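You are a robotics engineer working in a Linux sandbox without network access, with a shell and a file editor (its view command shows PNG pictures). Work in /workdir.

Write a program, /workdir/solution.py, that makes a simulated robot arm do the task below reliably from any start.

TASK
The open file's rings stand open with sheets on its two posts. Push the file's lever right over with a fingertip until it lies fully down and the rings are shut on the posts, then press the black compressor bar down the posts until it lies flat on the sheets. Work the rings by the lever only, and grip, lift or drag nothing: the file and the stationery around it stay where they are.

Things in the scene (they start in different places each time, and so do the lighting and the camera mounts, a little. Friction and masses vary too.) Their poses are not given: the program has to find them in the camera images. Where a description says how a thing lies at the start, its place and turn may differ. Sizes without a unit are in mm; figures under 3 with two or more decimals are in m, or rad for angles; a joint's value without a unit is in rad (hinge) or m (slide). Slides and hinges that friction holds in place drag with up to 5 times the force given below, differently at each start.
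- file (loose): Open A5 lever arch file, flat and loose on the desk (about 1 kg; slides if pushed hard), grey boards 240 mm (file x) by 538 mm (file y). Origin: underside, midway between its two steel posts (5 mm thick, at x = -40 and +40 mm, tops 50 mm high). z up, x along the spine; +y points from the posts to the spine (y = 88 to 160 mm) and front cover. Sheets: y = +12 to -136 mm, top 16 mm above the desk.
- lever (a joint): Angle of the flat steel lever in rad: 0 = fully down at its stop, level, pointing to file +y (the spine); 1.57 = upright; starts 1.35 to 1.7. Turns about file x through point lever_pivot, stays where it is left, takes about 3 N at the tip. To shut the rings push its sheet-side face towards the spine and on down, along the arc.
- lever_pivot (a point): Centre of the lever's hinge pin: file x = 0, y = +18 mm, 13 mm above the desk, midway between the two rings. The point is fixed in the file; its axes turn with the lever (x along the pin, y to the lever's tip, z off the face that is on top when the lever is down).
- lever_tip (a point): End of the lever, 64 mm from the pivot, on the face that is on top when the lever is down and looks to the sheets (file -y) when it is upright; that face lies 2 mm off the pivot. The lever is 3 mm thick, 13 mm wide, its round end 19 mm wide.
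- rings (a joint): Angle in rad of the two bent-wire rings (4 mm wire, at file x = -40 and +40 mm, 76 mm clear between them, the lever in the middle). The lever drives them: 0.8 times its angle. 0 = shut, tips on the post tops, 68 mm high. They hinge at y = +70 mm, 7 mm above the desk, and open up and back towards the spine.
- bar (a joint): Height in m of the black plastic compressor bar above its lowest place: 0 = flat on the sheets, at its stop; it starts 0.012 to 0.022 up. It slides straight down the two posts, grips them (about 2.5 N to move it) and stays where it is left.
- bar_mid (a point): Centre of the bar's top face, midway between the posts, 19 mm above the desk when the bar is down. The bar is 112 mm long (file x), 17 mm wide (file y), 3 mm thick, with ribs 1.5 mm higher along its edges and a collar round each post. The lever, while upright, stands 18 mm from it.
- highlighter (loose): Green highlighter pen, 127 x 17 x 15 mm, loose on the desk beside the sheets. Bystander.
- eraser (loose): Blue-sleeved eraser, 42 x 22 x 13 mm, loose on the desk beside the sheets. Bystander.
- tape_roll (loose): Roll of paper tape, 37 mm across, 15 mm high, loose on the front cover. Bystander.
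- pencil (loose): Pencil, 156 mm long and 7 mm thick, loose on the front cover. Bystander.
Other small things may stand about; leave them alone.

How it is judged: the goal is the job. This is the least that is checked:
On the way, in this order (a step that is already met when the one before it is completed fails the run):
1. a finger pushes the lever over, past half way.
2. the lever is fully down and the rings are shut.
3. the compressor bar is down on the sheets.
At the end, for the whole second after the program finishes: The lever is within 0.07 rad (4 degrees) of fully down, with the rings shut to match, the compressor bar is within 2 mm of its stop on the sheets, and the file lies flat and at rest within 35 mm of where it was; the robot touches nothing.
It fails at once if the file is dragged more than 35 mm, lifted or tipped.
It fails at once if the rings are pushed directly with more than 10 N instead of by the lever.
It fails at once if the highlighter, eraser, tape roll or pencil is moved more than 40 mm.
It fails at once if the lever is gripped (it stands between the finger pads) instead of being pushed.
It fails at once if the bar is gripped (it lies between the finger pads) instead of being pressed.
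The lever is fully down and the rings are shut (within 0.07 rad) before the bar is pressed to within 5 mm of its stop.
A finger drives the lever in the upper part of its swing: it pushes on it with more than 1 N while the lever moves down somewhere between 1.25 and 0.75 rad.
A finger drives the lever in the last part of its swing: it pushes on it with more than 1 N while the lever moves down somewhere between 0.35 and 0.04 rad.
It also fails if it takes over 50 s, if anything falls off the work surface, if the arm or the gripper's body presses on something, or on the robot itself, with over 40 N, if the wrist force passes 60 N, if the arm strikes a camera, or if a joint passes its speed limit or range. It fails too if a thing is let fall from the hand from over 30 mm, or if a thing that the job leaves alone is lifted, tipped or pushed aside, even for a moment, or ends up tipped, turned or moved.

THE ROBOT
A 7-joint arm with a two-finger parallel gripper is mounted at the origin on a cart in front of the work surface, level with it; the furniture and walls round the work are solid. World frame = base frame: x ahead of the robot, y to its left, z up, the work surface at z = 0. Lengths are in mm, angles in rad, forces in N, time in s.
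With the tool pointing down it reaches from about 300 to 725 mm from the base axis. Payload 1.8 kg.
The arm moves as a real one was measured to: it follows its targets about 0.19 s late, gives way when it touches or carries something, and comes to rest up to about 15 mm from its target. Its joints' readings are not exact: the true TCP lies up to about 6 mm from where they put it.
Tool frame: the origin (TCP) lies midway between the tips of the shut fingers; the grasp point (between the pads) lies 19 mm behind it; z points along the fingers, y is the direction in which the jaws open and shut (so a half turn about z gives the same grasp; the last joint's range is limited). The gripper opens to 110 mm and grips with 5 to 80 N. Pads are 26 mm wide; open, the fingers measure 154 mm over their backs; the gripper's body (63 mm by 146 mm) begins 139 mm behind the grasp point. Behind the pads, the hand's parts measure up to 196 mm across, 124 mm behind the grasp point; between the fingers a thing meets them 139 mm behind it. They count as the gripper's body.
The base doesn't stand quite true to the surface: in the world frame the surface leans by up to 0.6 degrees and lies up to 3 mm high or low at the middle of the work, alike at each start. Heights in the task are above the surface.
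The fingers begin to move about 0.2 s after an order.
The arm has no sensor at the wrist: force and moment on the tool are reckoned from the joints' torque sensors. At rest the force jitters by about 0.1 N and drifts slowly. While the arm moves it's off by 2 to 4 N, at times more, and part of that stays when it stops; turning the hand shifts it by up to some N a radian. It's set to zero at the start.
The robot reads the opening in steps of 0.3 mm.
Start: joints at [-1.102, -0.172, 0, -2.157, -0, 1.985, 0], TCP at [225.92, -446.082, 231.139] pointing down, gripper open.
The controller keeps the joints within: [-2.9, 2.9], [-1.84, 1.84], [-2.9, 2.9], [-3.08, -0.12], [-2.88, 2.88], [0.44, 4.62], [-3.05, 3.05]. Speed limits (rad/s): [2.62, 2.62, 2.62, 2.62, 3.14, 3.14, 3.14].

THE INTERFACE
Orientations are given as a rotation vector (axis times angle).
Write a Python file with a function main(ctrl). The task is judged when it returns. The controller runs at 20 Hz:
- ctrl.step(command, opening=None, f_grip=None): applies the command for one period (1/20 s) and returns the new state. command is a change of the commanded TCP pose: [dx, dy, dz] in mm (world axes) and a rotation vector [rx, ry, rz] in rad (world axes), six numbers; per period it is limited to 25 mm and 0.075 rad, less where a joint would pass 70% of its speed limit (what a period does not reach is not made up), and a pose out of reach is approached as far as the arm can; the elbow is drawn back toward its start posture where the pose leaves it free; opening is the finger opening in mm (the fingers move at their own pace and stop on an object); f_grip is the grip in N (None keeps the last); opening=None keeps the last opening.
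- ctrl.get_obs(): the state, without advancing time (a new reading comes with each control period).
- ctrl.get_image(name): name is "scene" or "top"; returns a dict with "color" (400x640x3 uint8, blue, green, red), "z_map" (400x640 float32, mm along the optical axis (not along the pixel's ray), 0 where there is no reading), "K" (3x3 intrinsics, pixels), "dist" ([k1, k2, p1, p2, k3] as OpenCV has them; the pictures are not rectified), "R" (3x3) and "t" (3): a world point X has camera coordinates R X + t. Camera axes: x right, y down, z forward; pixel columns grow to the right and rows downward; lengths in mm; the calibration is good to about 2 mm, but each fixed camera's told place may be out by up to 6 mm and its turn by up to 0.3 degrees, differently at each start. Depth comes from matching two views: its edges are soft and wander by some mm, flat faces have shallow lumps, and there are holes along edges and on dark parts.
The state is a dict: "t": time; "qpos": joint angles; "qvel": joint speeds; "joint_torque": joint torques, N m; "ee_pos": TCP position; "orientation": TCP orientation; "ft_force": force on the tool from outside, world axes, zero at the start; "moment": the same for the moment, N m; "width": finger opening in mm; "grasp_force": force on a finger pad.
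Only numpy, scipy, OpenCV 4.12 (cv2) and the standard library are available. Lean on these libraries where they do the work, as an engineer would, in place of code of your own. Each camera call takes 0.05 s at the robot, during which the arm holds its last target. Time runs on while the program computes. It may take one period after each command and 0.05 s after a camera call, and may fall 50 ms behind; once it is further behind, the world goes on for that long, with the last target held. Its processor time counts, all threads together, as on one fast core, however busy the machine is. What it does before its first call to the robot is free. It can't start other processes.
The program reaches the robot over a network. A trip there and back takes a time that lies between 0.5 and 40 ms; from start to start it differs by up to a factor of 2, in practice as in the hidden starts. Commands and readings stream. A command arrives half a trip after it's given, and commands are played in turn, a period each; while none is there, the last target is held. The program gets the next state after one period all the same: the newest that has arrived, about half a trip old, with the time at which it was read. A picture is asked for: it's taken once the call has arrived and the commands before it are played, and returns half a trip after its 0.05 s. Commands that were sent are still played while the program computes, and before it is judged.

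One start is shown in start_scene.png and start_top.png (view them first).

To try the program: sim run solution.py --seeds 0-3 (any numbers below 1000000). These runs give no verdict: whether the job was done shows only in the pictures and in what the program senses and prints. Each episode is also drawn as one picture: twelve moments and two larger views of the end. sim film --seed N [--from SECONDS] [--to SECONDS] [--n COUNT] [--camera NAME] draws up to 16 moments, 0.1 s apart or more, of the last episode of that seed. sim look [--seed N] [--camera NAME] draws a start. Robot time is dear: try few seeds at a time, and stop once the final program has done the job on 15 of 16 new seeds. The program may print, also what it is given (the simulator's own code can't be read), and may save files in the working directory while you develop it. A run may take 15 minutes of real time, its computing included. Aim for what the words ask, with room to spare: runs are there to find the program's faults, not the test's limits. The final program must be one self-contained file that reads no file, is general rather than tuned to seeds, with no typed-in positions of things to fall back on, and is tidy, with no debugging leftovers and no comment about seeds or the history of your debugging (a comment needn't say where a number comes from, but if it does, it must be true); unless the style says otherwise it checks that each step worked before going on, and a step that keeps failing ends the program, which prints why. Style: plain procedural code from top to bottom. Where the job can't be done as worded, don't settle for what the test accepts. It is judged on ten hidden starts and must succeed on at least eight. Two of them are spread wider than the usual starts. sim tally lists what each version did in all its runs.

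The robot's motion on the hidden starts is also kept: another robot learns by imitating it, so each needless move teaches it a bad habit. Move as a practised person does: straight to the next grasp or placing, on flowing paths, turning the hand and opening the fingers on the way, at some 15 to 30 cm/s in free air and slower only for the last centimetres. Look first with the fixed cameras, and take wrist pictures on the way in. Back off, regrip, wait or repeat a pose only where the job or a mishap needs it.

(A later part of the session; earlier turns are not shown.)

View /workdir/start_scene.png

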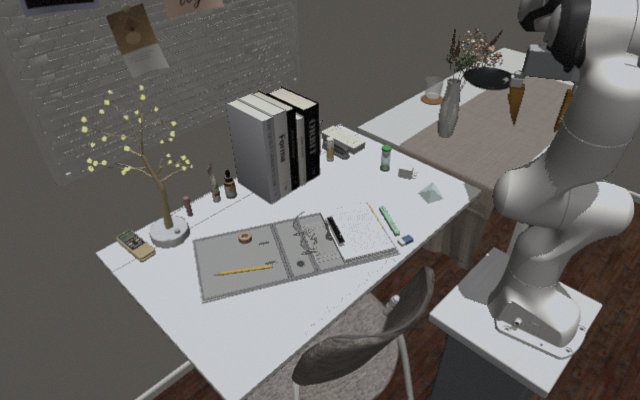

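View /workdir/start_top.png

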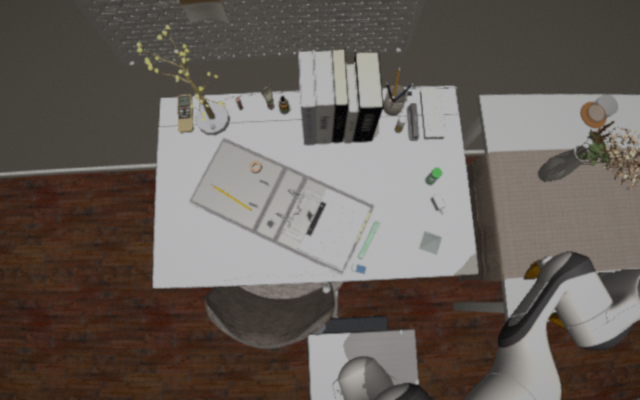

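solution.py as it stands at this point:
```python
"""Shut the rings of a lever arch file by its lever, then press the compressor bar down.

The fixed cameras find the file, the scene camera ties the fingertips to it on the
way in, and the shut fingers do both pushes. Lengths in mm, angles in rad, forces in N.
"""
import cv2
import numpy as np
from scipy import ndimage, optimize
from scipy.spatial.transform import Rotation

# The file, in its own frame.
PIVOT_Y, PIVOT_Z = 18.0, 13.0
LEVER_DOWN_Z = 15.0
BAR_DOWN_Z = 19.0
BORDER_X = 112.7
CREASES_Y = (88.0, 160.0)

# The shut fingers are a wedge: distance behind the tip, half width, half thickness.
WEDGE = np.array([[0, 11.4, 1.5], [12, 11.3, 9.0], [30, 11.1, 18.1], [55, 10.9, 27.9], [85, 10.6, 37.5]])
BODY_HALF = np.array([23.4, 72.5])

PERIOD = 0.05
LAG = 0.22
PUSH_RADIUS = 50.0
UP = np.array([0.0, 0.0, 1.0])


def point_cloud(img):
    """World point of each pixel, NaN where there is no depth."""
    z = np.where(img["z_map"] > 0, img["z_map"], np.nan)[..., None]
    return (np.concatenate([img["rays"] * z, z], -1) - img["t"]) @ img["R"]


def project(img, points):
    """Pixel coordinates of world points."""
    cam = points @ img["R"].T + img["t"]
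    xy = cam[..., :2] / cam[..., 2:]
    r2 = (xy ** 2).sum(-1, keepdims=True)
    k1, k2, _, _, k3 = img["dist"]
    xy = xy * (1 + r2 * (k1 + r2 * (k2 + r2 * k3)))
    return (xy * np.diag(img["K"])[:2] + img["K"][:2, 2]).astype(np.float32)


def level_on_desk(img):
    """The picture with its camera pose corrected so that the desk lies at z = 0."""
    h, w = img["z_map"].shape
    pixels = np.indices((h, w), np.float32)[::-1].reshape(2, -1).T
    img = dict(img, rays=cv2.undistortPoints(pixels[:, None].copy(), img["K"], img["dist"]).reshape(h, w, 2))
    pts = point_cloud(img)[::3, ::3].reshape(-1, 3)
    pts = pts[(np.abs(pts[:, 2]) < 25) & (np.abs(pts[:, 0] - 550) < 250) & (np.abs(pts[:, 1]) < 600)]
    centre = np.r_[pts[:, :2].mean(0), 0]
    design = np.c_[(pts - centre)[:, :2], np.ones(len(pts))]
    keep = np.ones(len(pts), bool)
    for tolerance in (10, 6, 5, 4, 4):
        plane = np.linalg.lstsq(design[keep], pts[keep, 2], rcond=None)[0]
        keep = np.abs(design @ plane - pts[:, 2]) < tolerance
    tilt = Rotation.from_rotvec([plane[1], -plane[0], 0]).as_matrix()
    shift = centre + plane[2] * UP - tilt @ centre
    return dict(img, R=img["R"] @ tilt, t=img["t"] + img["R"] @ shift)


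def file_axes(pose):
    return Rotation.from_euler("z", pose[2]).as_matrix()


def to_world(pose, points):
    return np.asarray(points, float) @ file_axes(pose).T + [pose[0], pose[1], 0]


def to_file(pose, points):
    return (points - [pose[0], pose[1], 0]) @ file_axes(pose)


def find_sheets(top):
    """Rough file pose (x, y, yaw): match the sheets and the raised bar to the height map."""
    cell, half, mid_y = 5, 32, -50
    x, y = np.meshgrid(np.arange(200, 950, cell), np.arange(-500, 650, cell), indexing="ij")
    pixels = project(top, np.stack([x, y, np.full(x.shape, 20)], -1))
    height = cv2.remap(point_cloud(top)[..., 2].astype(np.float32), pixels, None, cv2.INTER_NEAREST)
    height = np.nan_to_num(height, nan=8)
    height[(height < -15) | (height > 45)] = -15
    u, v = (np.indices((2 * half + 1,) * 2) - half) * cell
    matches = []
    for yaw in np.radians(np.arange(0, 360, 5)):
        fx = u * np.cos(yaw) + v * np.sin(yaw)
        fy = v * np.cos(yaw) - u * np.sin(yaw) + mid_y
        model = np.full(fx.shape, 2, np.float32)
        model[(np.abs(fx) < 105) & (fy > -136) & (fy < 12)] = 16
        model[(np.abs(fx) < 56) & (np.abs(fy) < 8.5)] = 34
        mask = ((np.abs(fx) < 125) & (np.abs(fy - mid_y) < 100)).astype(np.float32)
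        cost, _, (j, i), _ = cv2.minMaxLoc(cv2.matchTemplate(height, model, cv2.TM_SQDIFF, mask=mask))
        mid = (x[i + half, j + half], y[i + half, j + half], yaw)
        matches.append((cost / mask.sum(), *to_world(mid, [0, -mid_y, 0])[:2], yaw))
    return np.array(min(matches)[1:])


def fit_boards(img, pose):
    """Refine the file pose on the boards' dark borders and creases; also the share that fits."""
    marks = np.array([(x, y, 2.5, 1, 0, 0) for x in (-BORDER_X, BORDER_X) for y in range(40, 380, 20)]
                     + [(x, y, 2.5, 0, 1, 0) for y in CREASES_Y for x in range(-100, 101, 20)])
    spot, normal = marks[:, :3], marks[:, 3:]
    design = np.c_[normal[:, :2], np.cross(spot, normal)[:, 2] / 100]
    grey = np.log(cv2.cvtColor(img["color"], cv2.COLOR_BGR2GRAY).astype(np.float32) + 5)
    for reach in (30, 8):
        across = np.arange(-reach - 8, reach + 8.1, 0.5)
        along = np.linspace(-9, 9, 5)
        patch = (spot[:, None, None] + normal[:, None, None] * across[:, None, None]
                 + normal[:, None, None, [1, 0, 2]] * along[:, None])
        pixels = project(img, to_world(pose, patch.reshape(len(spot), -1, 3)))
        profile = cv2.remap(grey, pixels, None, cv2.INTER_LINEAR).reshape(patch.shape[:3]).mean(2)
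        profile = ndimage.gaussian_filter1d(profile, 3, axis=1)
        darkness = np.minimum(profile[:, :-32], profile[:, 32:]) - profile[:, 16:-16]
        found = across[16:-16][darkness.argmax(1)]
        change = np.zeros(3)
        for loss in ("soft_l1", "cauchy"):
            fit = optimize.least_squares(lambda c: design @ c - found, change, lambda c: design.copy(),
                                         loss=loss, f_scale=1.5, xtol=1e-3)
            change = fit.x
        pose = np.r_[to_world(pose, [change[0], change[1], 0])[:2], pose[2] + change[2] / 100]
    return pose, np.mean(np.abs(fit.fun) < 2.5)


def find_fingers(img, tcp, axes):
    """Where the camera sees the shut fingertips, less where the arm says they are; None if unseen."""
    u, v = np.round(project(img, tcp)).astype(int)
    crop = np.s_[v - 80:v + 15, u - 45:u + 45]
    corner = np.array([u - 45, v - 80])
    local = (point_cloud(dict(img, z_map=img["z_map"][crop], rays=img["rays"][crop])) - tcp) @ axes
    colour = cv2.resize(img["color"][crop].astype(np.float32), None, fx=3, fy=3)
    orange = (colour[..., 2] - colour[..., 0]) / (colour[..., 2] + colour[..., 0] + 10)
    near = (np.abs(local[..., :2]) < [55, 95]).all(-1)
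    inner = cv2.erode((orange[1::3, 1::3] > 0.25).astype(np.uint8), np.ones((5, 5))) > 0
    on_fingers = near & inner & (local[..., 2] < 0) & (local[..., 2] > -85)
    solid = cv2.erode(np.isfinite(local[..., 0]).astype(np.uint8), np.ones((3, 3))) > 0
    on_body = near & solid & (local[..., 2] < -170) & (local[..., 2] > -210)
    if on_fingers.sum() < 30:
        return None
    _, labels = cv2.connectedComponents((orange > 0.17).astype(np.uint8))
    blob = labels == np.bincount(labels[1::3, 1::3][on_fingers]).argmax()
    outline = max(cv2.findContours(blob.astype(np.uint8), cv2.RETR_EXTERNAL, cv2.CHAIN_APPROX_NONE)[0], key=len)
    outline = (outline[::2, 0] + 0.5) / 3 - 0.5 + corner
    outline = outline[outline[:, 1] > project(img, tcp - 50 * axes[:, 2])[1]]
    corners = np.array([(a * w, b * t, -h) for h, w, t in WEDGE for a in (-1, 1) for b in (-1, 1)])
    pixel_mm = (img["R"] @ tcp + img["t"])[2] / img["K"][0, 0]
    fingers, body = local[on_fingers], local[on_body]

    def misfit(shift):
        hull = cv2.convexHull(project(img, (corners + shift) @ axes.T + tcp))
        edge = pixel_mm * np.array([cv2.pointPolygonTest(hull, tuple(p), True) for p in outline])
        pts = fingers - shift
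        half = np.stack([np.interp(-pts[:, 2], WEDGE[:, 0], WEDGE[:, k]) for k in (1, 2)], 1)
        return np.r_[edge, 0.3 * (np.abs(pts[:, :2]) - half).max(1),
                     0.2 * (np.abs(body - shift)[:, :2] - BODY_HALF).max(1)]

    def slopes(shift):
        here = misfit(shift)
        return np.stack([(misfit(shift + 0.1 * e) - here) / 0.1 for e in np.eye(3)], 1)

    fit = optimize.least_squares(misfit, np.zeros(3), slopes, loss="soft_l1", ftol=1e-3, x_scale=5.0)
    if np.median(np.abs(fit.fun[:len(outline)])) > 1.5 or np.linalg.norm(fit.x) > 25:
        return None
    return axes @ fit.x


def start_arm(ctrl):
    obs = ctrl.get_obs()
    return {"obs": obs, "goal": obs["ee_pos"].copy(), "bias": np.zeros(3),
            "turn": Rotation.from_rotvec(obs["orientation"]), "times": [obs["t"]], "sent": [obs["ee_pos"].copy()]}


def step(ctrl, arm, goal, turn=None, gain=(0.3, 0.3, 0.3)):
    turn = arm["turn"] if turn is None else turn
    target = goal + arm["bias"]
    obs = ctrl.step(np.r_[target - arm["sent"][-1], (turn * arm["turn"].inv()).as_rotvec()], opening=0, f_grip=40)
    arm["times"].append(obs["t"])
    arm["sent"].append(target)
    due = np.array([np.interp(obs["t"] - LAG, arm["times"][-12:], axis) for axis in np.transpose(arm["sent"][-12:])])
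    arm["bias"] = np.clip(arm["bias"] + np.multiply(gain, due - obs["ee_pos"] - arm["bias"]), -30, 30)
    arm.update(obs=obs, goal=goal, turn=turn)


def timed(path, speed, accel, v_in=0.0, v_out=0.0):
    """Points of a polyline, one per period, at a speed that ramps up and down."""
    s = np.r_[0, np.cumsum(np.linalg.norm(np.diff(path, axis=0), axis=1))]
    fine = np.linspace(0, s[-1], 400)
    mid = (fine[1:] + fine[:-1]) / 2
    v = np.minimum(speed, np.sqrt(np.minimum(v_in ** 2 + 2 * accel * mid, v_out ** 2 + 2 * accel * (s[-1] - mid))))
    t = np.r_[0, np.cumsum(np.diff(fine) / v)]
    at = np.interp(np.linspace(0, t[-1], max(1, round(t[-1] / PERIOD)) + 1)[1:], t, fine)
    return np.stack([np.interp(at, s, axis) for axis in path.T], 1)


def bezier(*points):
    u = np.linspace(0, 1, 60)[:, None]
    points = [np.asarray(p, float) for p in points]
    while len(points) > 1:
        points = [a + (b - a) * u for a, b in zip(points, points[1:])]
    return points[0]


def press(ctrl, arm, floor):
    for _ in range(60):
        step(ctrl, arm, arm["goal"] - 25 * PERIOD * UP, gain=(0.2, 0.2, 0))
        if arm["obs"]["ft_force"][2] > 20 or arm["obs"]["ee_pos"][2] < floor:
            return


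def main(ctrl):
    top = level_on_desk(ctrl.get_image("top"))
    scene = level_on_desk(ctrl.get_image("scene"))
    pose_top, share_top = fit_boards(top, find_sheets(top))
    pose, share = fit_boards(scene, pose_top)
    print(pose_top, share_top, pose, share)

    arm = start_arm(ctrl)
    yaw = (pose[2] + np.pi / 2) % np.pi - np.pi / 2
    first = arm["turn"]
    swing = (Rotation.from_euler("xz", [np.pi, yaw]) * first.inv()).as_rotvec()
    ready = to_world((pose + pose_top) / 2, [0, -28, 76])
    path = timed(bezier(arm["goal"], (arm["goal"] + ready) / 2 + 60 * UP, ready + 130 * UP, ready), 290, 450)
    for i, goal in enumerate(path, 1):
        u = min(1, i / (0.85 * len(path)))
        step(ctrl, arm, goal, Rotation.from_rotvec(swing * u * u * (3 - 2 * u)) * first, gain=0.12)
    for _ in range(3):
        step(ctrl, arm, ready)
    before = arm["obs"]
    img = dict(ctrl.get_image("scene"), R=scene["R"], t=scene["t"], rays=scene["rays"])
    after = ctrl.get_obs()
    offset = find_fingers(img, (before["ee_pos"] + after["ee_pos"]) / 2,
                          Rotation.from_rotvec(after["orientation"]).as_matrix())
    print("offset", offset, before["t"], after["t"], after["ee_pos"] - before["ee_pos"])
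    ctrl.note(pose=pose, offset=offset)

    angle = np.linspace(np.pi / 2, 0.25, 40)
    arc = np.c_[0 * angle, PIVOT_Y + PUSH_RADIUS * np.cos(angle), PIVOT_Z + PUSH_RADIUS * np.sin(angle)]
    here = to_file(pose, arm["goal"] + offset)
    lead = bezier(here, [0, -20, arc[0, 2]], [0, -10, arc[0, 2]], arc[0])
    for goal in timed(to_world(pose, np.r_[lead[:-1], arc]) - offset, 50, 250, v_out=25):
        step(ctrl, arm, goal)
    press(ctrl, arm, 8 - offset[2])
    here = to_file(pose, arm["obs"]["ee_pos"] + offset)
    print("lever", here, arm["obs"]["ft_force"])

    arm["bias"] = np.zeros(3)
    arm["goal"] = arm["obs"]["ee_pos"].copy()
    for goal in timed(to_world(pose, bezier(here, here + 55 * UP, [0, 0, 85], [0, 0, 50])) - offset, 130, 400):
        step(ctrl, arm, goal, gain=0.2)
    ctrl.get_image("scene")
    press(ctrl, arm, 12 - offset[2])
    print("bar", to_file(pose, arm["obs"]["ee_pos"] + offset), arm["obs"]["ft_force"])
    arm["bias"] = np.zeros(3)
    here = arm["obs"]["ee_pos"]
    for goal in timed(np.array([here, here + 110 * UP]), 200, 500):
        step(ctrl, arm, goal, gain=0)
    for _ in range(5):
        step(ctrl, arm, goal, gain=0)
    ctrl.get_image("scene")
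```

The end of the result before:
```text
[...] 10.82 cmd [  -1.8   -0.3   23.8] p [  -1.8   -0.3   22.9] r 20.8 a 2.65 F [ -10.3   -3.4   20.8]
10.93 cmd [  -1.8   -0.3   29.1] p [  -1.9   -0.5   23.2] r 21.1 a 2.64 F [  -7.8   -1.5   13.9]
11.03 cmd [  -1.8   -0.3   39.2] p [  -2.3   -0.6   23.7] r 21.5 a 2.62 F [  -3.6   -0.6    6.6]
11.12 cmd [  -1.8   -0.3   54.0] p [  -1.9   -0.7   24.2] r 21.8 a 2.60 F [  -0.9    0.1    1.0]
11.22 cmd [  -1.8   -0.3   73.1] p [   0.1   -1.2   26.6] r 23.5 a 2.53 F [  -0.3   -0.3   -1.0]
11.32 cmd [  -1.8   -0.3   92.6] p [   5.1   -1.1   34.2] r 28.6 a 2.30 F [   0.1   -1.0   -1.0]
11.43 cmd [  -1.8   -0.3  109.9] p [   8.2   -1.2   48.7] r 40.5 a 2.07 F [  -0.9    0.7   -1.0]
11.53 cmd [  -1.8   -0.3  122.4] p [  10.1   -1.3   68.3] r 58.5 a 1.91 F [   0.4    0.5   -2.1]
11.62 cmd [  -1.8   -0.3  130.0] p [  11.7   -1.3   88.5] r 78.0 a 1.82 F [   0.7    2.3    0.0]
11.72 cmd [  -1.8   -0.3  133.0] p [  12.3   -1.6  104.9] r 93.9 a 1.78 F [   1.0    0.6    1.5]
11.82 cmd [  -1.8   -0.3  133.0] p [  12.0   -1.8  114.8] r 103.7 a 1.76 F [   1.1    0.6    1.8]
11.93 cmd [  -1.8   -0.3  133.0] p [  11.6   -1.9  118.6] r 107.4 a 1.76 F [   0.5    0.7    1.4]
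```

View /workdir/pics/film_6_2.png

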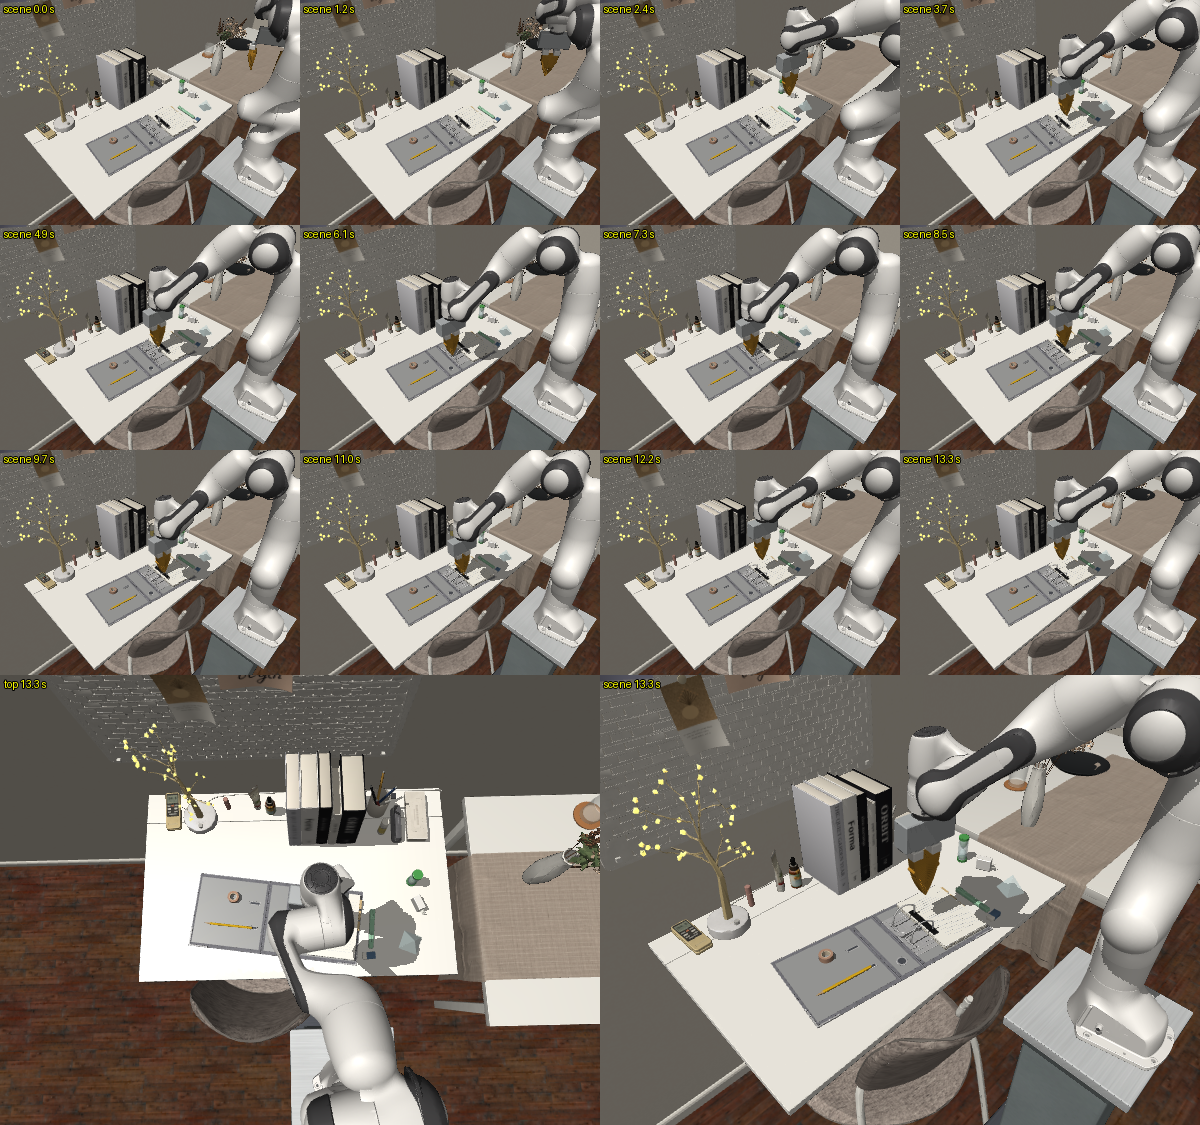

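```bash
cd /workdir; cat > idn.py <<'E'
import pickle,sys,glob
from solution import *
np.set_printoptions(precision=2,suppress=True,linewidth=200)
DH=[(0,333,0),(0,0,-1),(0,316,1),(82.5,0,1),(-82.5,384,-1),(0,0,1),(88,0,1)]
def jac(q,tcp):
    R=np.eye(3);p=np.zeros(3);c=[]
    for (a,d,al),qi in zip(DH,q):
        p=p+R[:,0]*a;R=R@Rotation.from_euler('XZ',[al*np.pi/2,qi]).as_matrix();p=p+R[:,2]*d
        c.append(np.r_[np.cross(R[:,2],tcp-p),R[:,2]])
    return np.array(c).T,R.T@(tcp-p)
def load(f):
    D=pickle.load(open(f,'rb'));L=D['log']
    t=np.array([l['t'] for l in L]);ee=np.array([l['ee_pos'] for l in L]);ro=Rotation.from_rotvec([l['orientation'] for l in L])
    if 'cmd' in L[0]: c=np.array([l['cmd'] for l in L]);cr=Rotation.from_rotvec([l['cr'] for l in L])
    else:
        c=D['img'][0][2]['ee_pos']+np.cumsum([l['c'][:3] for l in L],0);r=Rotation.from_rotvec(D['img'][0][2]['orientation']);cr=[]
        for l in L: r=Rotation.from_rotvec(l['c'][3:])*r;cr.append(r)
        cr=Rotation.concatenate(cr)
    from scipy.spatial.transform import Slerp
    td=np.clip(t-.21,t[0],None);cd=np.stack([np.interp(td,t,a) for a in c.T],1);crd=Slerp(t,cr)(td)
    e=np.c_[cd-ee,(crd*ro.inv()).as_rotvec()]
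    J=np.array([jac(l['qpos'],l['ee_pos'])[0] for l in L])
    return t,e,J,np.array([l['qvel'] for l in L]),np.array([l['ft_force'] for l in L]),L
if __name__=='__main__':
  from PIL import Image
E
sed -i '$d' idn.py; cat >> idn.py <<'E'
  cv=np.full((1400,1600,3),255,np.uint8)
  for k,f in enumerate(sys.argv[1:3]):
    t,e,J,qd,F,L=load(f);print(jac(L[0]['qpos'],L[0]['ee_pos'])[1],jac(L[-1]['qpos'],L[-1]['ee_pos'])[1])
    dq=np.array([np.linalg.pinv(j)@x for j,x in zip(J,e)])
    for i in range(7):
        y0=100+200*i;x=k*800+t*60;cv2.line(cv,(0,y0),(1600,y0),(0,0,0))
        for g in(-50,50): cv2.line(cv,(0,y0+g),(1600,y0+g),(220,220,220))
        cv2.polylines(cv,[np.c_[x,y0-dq[:,i]*5000].astype(np.int32)],0,(0,0,255),2);cv2.polylines(cv,[np.c_[x,y0-qd[:,i]*300].astype(np.int32)],0,(255,0,0))
  cv2.imwrite('a.png',cv)
E
python3 idn.py data/e1.pkl data/r197299.pkl
```

View /workdir/a.png

```text
[ -0.   -0.  348.3] [  0.   -0.  348.3]
[  0.   -0.  348.3] [ -0.   -0.  348.3]
```

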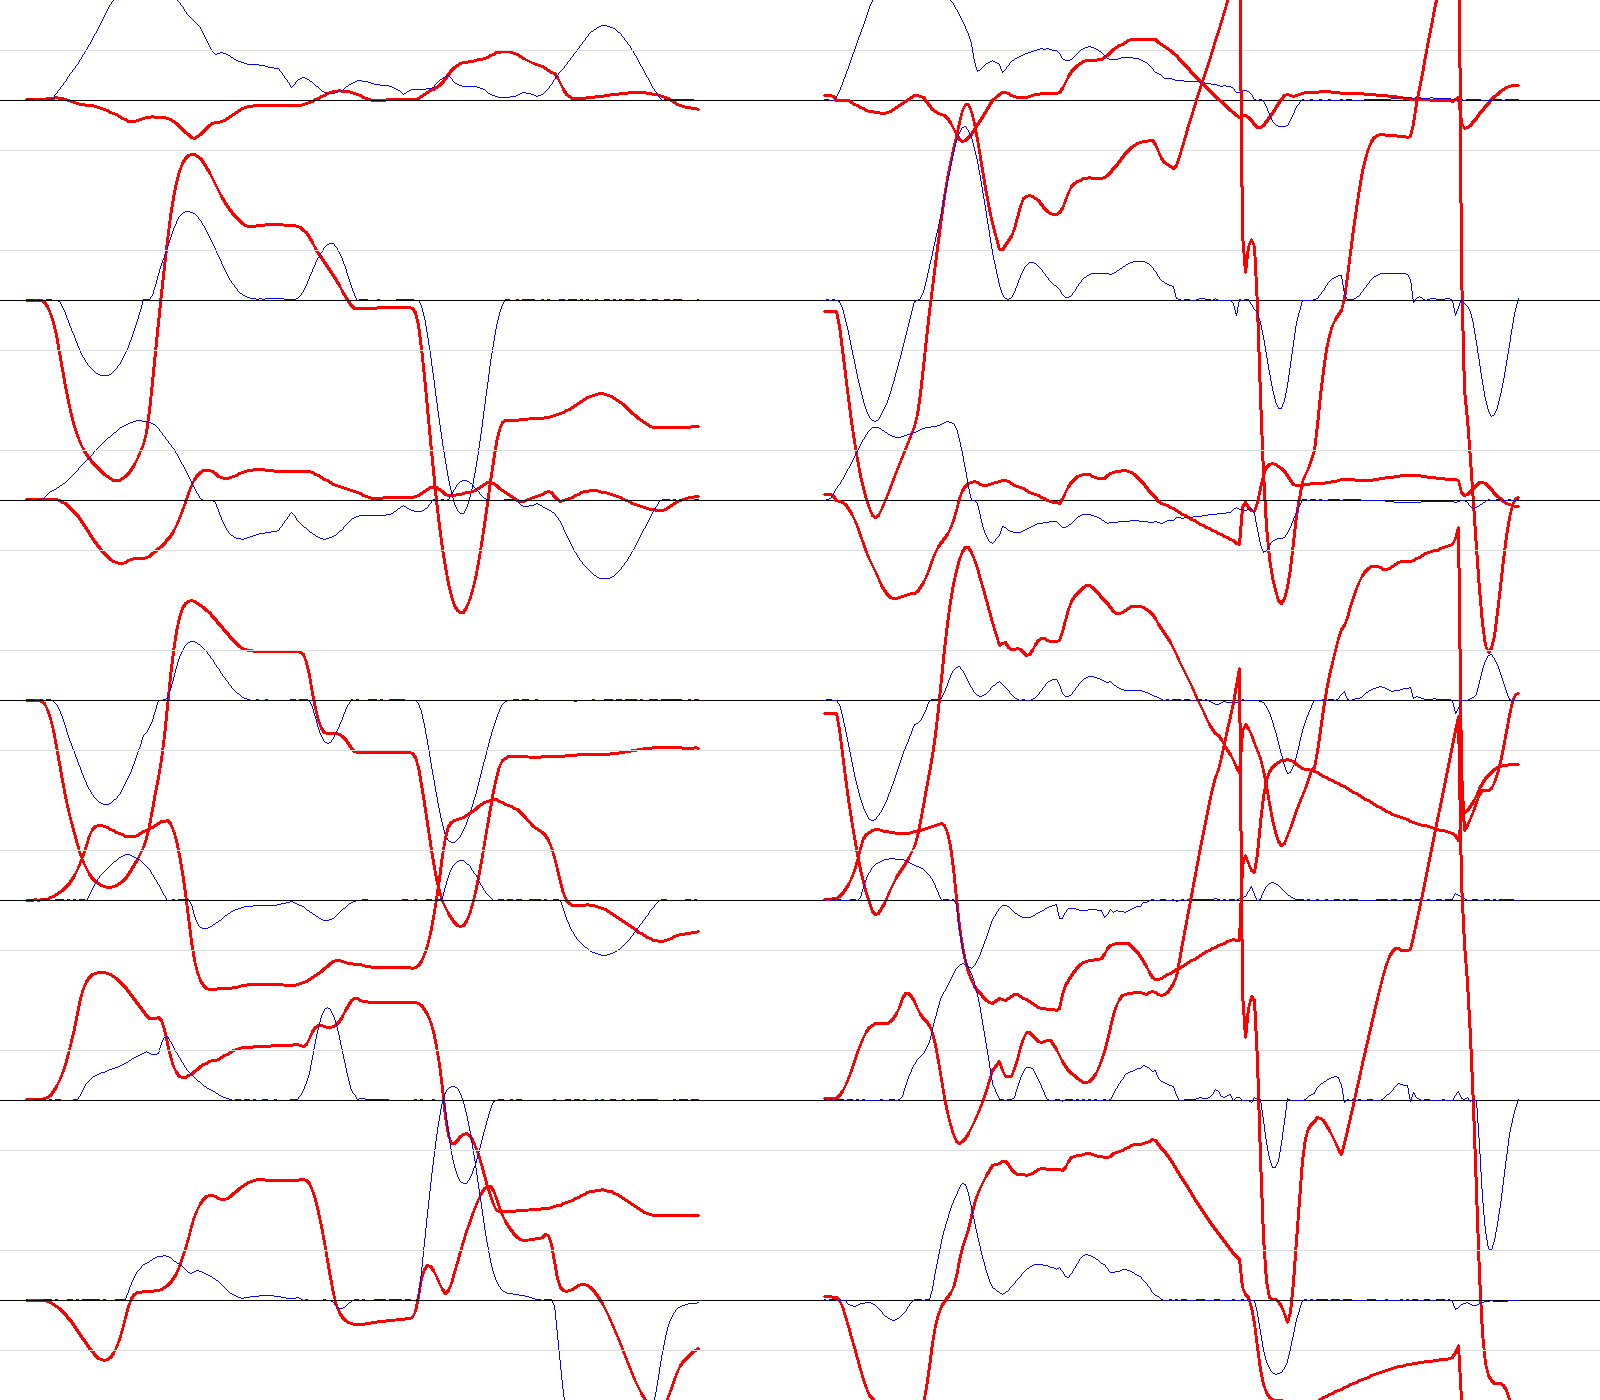

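```bash
cd /workdir; cat > fit.py <<'E'
from idn import *
R=[load(f) for f in sys.argv[1:]]
e=np.concatenate([r[1] for r in R]);J=np.concatenate([r[2] for r in R]).copy();qd=np.concatenate([r[3] for r in R]);F=np.concatenate([r[4] for r in R])
J[:,:3]/=1000
mv=(np.abs(qd[:,[1,3,5]])>.008).sum(1)>=2
ok=mv&(np.linalg.norm(F,axis=1)<3.5)
print(ok.sum(),len(ok))
v=np.einsum('nij,nj->ni',J,qd)
W=np.array([1,1,1,200,200,50])
def model(x):
    Kx=np.diag([x[0]]*3+[x[1]]*3);K=J.transpose(0,2,1)@Kx@J+np.diag(np.array([40,30,50,25,35,25,10])*x[2])
    tau=x[3:10]*np.tanh(qd/.01)+x[10:17]*qd
    d=np.einsum('nij,nj->ni',J,np.linalg.solve(K,tau[...,None])[...,0])+v*x[17]
    d[:,:3]*=1000;return d
x0=np.r_[400,15,1,[.5]*7,[0]*7,0]
r=optimize.least_squares(lambda x:np.r_[((model(x)-e)*W)[ok].ravel(),(x[0]-400)*10,x[10:17]*.5],x0,loss='soft_l1',x_scale=np.r_[100,5,[.3]*15,.01]);print(r.x)
print('raw',(e*W)[ok].std(0),'res',((model(r.x)-e)*W)[ok].std(0))
cv=np.full((1200,1600,3),255,np.uint8);m=model(r.x)*W;x=np.arange(len(e))*1600/len(e)
for i in range(6):
    y0=100+200*i;cv2.line(cv,(0,y0),(1600,y0),(0,0,0))
    cv2.polylines(cv,[np.c_[x,y0-(e*W)[:,i].clip(-16,16)*6].astype(np.int32)],0,(0,0,255),2)
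    for a,b,o in zip(x,m[:,i],ok):
        if o: cv2.circle(cv,(int(a),int(y0-b*6)),2,(255,0,0),-1)
cv2.imwrite('a.png',cv)
E
python3 fit.py data/e1.pkl data/r197299.pkl
```

View /workdir/a.png

```text
229 448
[400.    20.38   3.19   0.81   1.43   0.77   1.79   2.52   1.83   0.6    2.7    9.14  -3.6    9.87   0.18   0.28   1.29  -0.03]
raw [7.   2.82 6.13 1.91 2.18 0.49] res [3.46 2.55 3.94 1.12 1.39 0.39]
```

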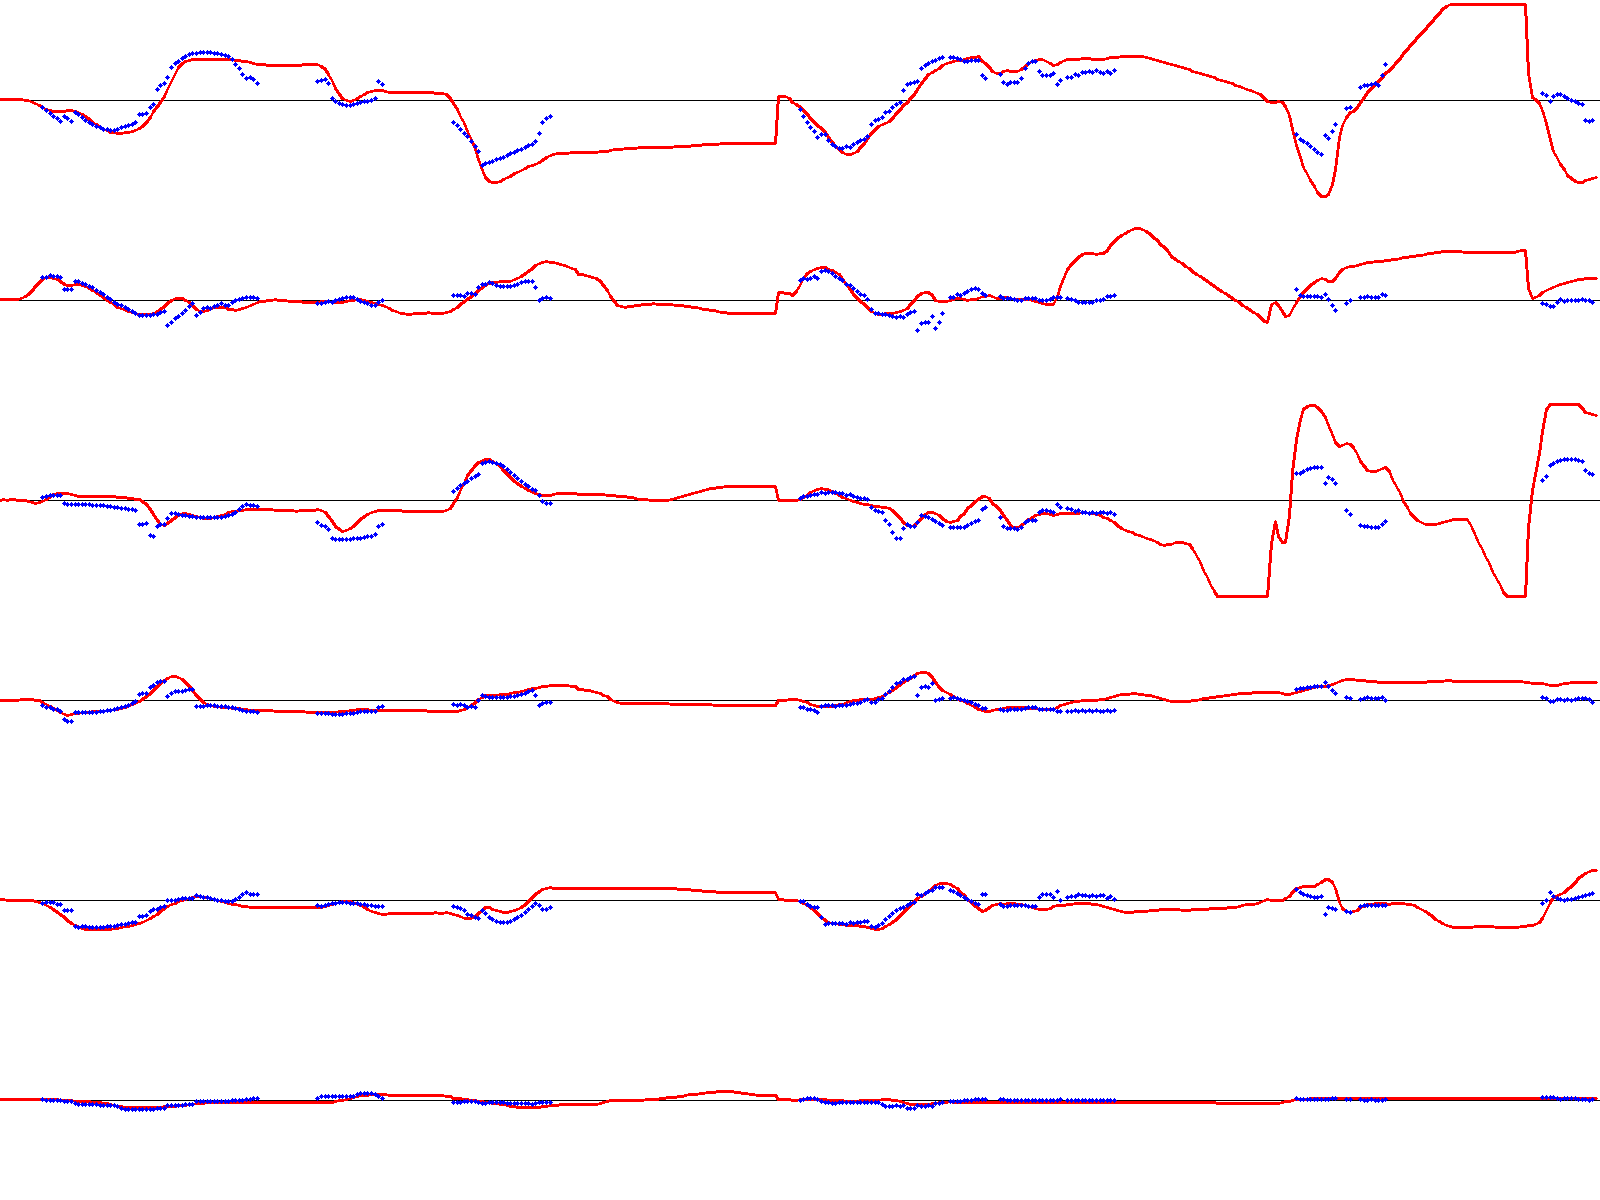

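```bash
cd /workdir; python3 - <<'E'
s=open('solution.py').read()
head=s[:s.index('def start_arm')]
head=head.replace('''PERIOD = 0.05
LAG = 0.22
PUSH_RADIUS = 50.0
''','''# The arm.
PERIOD = 0.05
LAG = 0.22          # s from a command to the reading that shows it
SWAY = 7.0          # joint friction swings the tip outward when it rises, inward when it sinks
MAX_STEP = 22.0     # per period, below the controller's limit
MAX_PRESS = 30.0

READY = (0.0, -28.0, 76.0)  # where the fingertips start the push, clear of the upright lever
PUSH_RADIUS = 50.0          # from the pivot to the fingertips
TRIES = 3
''')
head=head.replace('''    spot, normal = marks[:, :3], marks[:, 3:]
''','''    world = to_world(pose, marks[:, :3])
    depth = cv2.remap(img["z_map"], project(img, world[None]), None, cv2.INTER_NEAREST)[0]
    seen = np.abs(depth - (world @ img["R"].T + img["t"])[:, 2]) < 30
    if (marks[seen, 3:5].sum(0) < 5).any():
        return pose, 0.0
    spot, normal = marks[seen, :3], marks[seen, 3:]
''')
tail='''def start_arm(ctrl):
    """Servo state. "offset" turns the arm's reading of its tip into the scene camera's frame."""
    obs = ctrl.get_obs()
    return {"obs": obs, "offset": np.zeros(3), "goal": obs["ee_pos"], "bias": np.zeros(3), "rising": 0.0,
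            "turn": Rotation.from_rotvec(obs["orientation"]), "target": obs["ee_pos"],
            "past": [np.r_[obs["t"], obs["ee_pos"]]]}


def tip(arm):
    return arm["obs"]["ee_pos"] + arm["offset"]


def step(ctrl, arm, goal, turn=None, gain=0.3):
    """One period towards a goal for the tip, making up for the arm's friction and give."""
    turn = arm["turn"] if turn is None else turn
    arm["rising"] = np.clip(arm["rising"] + (goal[2] - arm["goal"][2]) / 8, -1, 1)
    wanted = goal - arm["offset"] + arm["bias"]
    outward = np.r_[goal[:2], 0] / np.linalg.norm(goal[:2])
    move = wanted - SWAY * arm["rising"] * outward - arm["target"]
    move *= MAX_STEP / max(MAX_STEP, np.linalg.norm(move))
    obs = ctrl.step(np.r_[move, (turn * arm["turn"].inv()).as_rotvec()], opening=0, f_grip=40)
    past = arm["past"][-10:] + [np.r_[obs["t"], wanted]]
    times, *axes = np.transpose(past)
    shortfall = [np.interp(obs["t"] - LAG, times, axis) for axis in axes] - obs["ee_pos"]
    bias = np.clip(arm["bias"] + gain * (shortfall - arm["bias"]), -40, 40)
    arm.update(obs=obs, goal=goal, turn=turn, target=arm["target"] + move, past=past, bias=bias)


def bezier(*points):
    u = np.linspace(0, 1, 60)[:, None]
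    points = [np.asarray(p, float) for p in points]
    while len(points) > 1:
        points = [a + (b - a) * u for a, b in zip(points, points[1:])]
    return points[0]


def timed(path, speed, accel, end_speed=0.0):
    """Points of a polyline, one per period, at a speed that ramps up and down."""
    length = np.r_[0, np.cumsum(np.linalg.norm(np.diff(path, axis=0), axis=1))]
    s = np.linspace(0, length[-1], 400)
    mid = (s[1:] + s[:-1]) / 2
    v = np.minimum(speed, np.sqrt(np.minimum(2 * accel * mid, end_speed ** 2 + 2 * accel * (s[-1] - mid))))
    t = np.r_[0, np.cumsum(np.diff(s) / v)]
    at = np.interp(np.linspace(0, t[-1], int(np.ceil(t[-1] / PERIOD)) + 1)[1:], t, s)
    return np.stack([np.interp(at, length, axis) for axis in path.T], 1)


def follow(ctrl, arm, goals, gain=0.3):
    """Pass through the goals; False if something stands in the way."""
    for goal in goals:
        step(ctrl, arm, goal, gain=gain)
        if np.linalg.norm(arm["obs"]["ft_force"]) > MAX_PRESS:
            return False
    return True


def press_down(ctrl, arm, stop_z, force):
    """Press straight down until the tip stands still under the force, near stop_z; its height then."""
    heights = [tip(arm)[2]]
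    for _ in range(80):
        load = arm["obs"]["ft_force"][2]
        still = len(heights) > 3 and heights[-4] - heights[-1] < 0.8
        if (still and load > force and heights[-1] < stop_z + 5) or load > MAX_PRESS or heights[-1] < stop_z - 6:
            break
        step(ctrl, arm, arm["goal"] - PRESS_SPEED * PERIOD * UP, gain=np.array([0.25, 0.25, 0]) * (load < 5))
        heights.append(tip(arm)[2])
    return heights[-1]


def ease_off(ctrl, arm):
    """Take the load off the fingertips where they stand."""
    here, bias = tip(arm), arm["bias"] + arm["goal"] - tip(arm)
    arm["goal"] = here
    for share in (0.6, 0.2, 0.0):
        arm["bias"] = share * bias
        step(ctrl, arm, here, gain=0)
    arm["past"] = arm["past"][-1:]


def look(ctrl, scene):
    """A new scene picture, with the camera pose that was levelled on the desk."""
    return dict(ctrl.get_image("scene"), R=scene["R"], t=scene["t"], rays=scene["rays"])


def find_file(ctrl):
    """The levelled scene picture, the file's pose in it, and the mean of both cameras' poses."""
    for _ in range(TRIES):
        top, scene = (level_on_desk(ctrl.get_image(name)) for name in ("top", "scene"))
        top_pose, top_share = fit_boards(top, find_sheets(top))
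        pose, share = fit_boards(scene, top_pose)
        if min(top_share, share) > 0.55:
            return scene, pose, (pose + top_pose) / 2
    return None


def track_file(ctrl, scene, pose):
    """The file's pose after a push, which may have slid it a little."""
    new, share = fit_boards(look(ctrl, scene), pose)
    print("track", new - pose, share)
    return new if share > 0.55 else pose


def approach(ctrl, arm, pose):
    """Fly to the lever's sheet side, shutting the fingers and turning their edge across the lever."""
    first = arm["turn"]
    yaw = (pose[2] + np.pi / 2) % np.pi - np.pi / 2
    swing = (Rotation.from_euler("xz", [np.pi, yaw]) * first.inv()).as_rotvec()
    start, ready = arm["goal"], to_world(pose, READY)
    goals = timed(bezier(start, (start + ready) / 2 + 60 * UP, ready + 130 * UP, ready), 290, 400)
    for i, goal in enumerate(goals, 1):
        u = min(1, i / (0.85 * len(goals)))
        step(ctrl, arm, goal, Rotation.from_rotvec(swing * u * u * (3 - 2 * u)) * first, gain=0.12)
    follow(ctrl, arm, [ready] * 2)


def sight_fingers(ctrl, arm, scene):
    """Tie the arm's reading of its tip to the scene camera; False if the fingers can't be seen."""
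    for _ in range(TRIES):
        img = look(ctrl, scene)
        obs = ctrl.get_obs()
        offset = find_fingers(img, obs["ee_pos"], Rotation.from_rotvec(obs["orientation"]).as_matrix())
        if offset is not None:
            arm.update(goal=arm["goal"] + offset - arm["offset"], offset=offset)
            return True
    return False


def push_lever(ctrl, arm, pose):
    """Sweep the fingertips along the lever's arc and press it home; their height at the stop."""
    angle = np.linspace(np.pi / 2, 0.25, 40)
    arc = np.c_[0 * angle, PIVOT_Y + PUSH_RADIUS * np.cos(angle), PIVOT_Z + PUSH_RADIUS * np.sin(angle)]
    lead_in = bezier(to_file(pose, arm["goal"]), arc[0] - [0, 38, 0], arc[0] - [0, 28, 0], arc[0])
    if not follow(ctrl, arm, timed(to_world(pose, np.r_[lead_in[:-1], arc]), 55, 300, PRESS_SPEED)):
        return tip(arm)[2]
    return press_down(ctrl, arm, LEVER_DOWN_Z, 17)


def hop(ctrl, arm, pose, end, lift, end_speed=0.0):
    """Arch up from where the tip is and come down on a point of the file's frame."""
    here = to_file(pose, arm["goal"])
    path = bezier(here, np.r_[here[:2], lift], np.r_[end[:2], lift], end)
    follow(ctrl, arm, timed(to_world(pose, path), 150, 400, end_speed), gain=0.2)


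def withdraw(ctrl, arm):
    """Rise clear of the rings and come to rest."""
    goals = timed(np.array([arm["goal"], np.r_[arm["goal"][:2], 140]]), 200, 500)
    follow(ctrl, arm, np.r_[goals, goals[[-1] * 4]], gain=0.1)


def main(ctrl):
    found = find_file(ctrl)
    if found is None:
        print("Stopped: the cameras don't find the file.")
        return
    scene, pose, mean_pose = found

    arm = start_arm(ctrl)
    approach(ctrl, arm, mean_pose)
    if arm["obs"]["width"] > 3:
        print("Stopped: the fingers didn't shut.")
        return
    if not sight_fingers(ctrl, arm, scene):
        print("Stopped: the scene camera doesn't see the fingertips.")
        return
    ctrl.note(pose=pose, offset=arm["offset"]);print(pose,arm["offset"])

    for attempt in range(TRIES):
        if attempt:
            hop(ctrl, arm, pose, READY, 150)
            sight_fingers(ctrl, arm, scene)
        lever_z = push_lever(ctrl, arm, pose)
        ease_off(ctrl, arm)
        pose = track_file(ctrl, scene, pose)
        print(f"Lever: the fingertips stopped {lever_z:.1f} mm above the desk.")
        if abs(lever_z - LEVER_DOWN_Z) < 6:
            break
    else:
        withdraw(ctrl, arm)
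        print("Stopped: the lever doesn't go fully down.")
        return

    bar_stop = lever_z + BAR_DOWN_Z - LEVER_DOWN_Z
    for attempt in range(TRIES):
        hop(ctrl, arm, pose, (0, 0, 50), 80, PRESS_SPEED)
        bar_z = press_down(ctrl, arm, bar_stop, 15)
        ease_off(ctrl, arm)
        print(f"Bar: the fingertips stopped {bar_z:.1f} mm above the desk.")
        if -2 < bar_z - bar_stop < 3.5:
            break
        pose = track_file(ctrl, scene, pose)
    else:
        withdraw(ctrl, arm)
        print("Stopped: the bar doesn't go down on the sheets.")
        return

    withdraw(ctrl, arm)
    print("Done: the rings are shut and the bar is down.")
'''
head=head.replace("MAX_PRESS = 30.0\n","MAX_PRESS = 30.0\nPRESS_SPEED = 38.0\n")
open('solution.py','w').write(head+tail)
E
sed -i 's/try: _main(W())/try: w=W();_main(w);w.get_image("scene")/' wrap.txt
cat solution.py wrap.txt > dev.py; sim run dev.py --seeds 0,1,3,10
```

```text
seed 0: ran (5.72 s, 0.23 s of it while the program computed)
  peaks (forces smoothed over 0.04 s; joint_speed as a share of its limit): {'wrist_N': 1.03, 'joint_speed': 0.29}
  printed:
    Stopped: the scene camera doesn't see the fingertips.
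    log 196213
seed 1: ran (13.66 s, 0.22 s of it while the program computed)
  peaks (forces smoothed over 0.04 s; joint_speed as a share of its limit): {'wrist_N': 17.69, 'joint_speed': 0.33}
  printed:
    [624.88 347.51   2.75] [-1.62  1.41 -2.12]
    track [ 0.26 -0.02 -0.  ] 0.9565217391304348
    Lever: the fingertips stopped 13.1 mm above the desk.
    Bar: the fingertips stopped 18.6 mm above the desk.
    Done: the rings are shut and the bar is down.
    log 192856
seed 3: ran (12.18 s, 0.24 s of it while the program computed)
  peaks (forces smoothed over 0.04 s; joint_speed as a share of its limit): {'wrist_N': 21.11, 'joint_speed': 0.22}
  printed:
    [585.62 -20.2    6.13] [-1.78  5.61  2.74]
    track [-1.75  3.43 -0.01] 0.7818181818181819
    Lever: the fingertips stopped 17.0 mm above the desk.
    Bar: the fingertips stopped 22.1 mm above the desk.
    Done: the rings are shut and the bar is down.
    log 195044
seed 10: ran (5.46 s, 0.24 s of it while the program computed)
  peaks (forces smoothed over 0.04 s; joint_speed as a share of its limit): {'wrist_N': 1.01, 'joint_speed': 0.29}
  printed:
    Stopped: the scene camera doesn't see the fingertips.
    log 199489
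seed 0 drawn, picture: /workdir/pics/film_10_0.png
seed 1 drawn, picture: /workdir/pics/film_10_1.png
seed 3 drawn, picture: /workdir/pics/film_10_3.png
seed 10 drawn, picture: /workdir/pics/film_10_10.png
4 run
```

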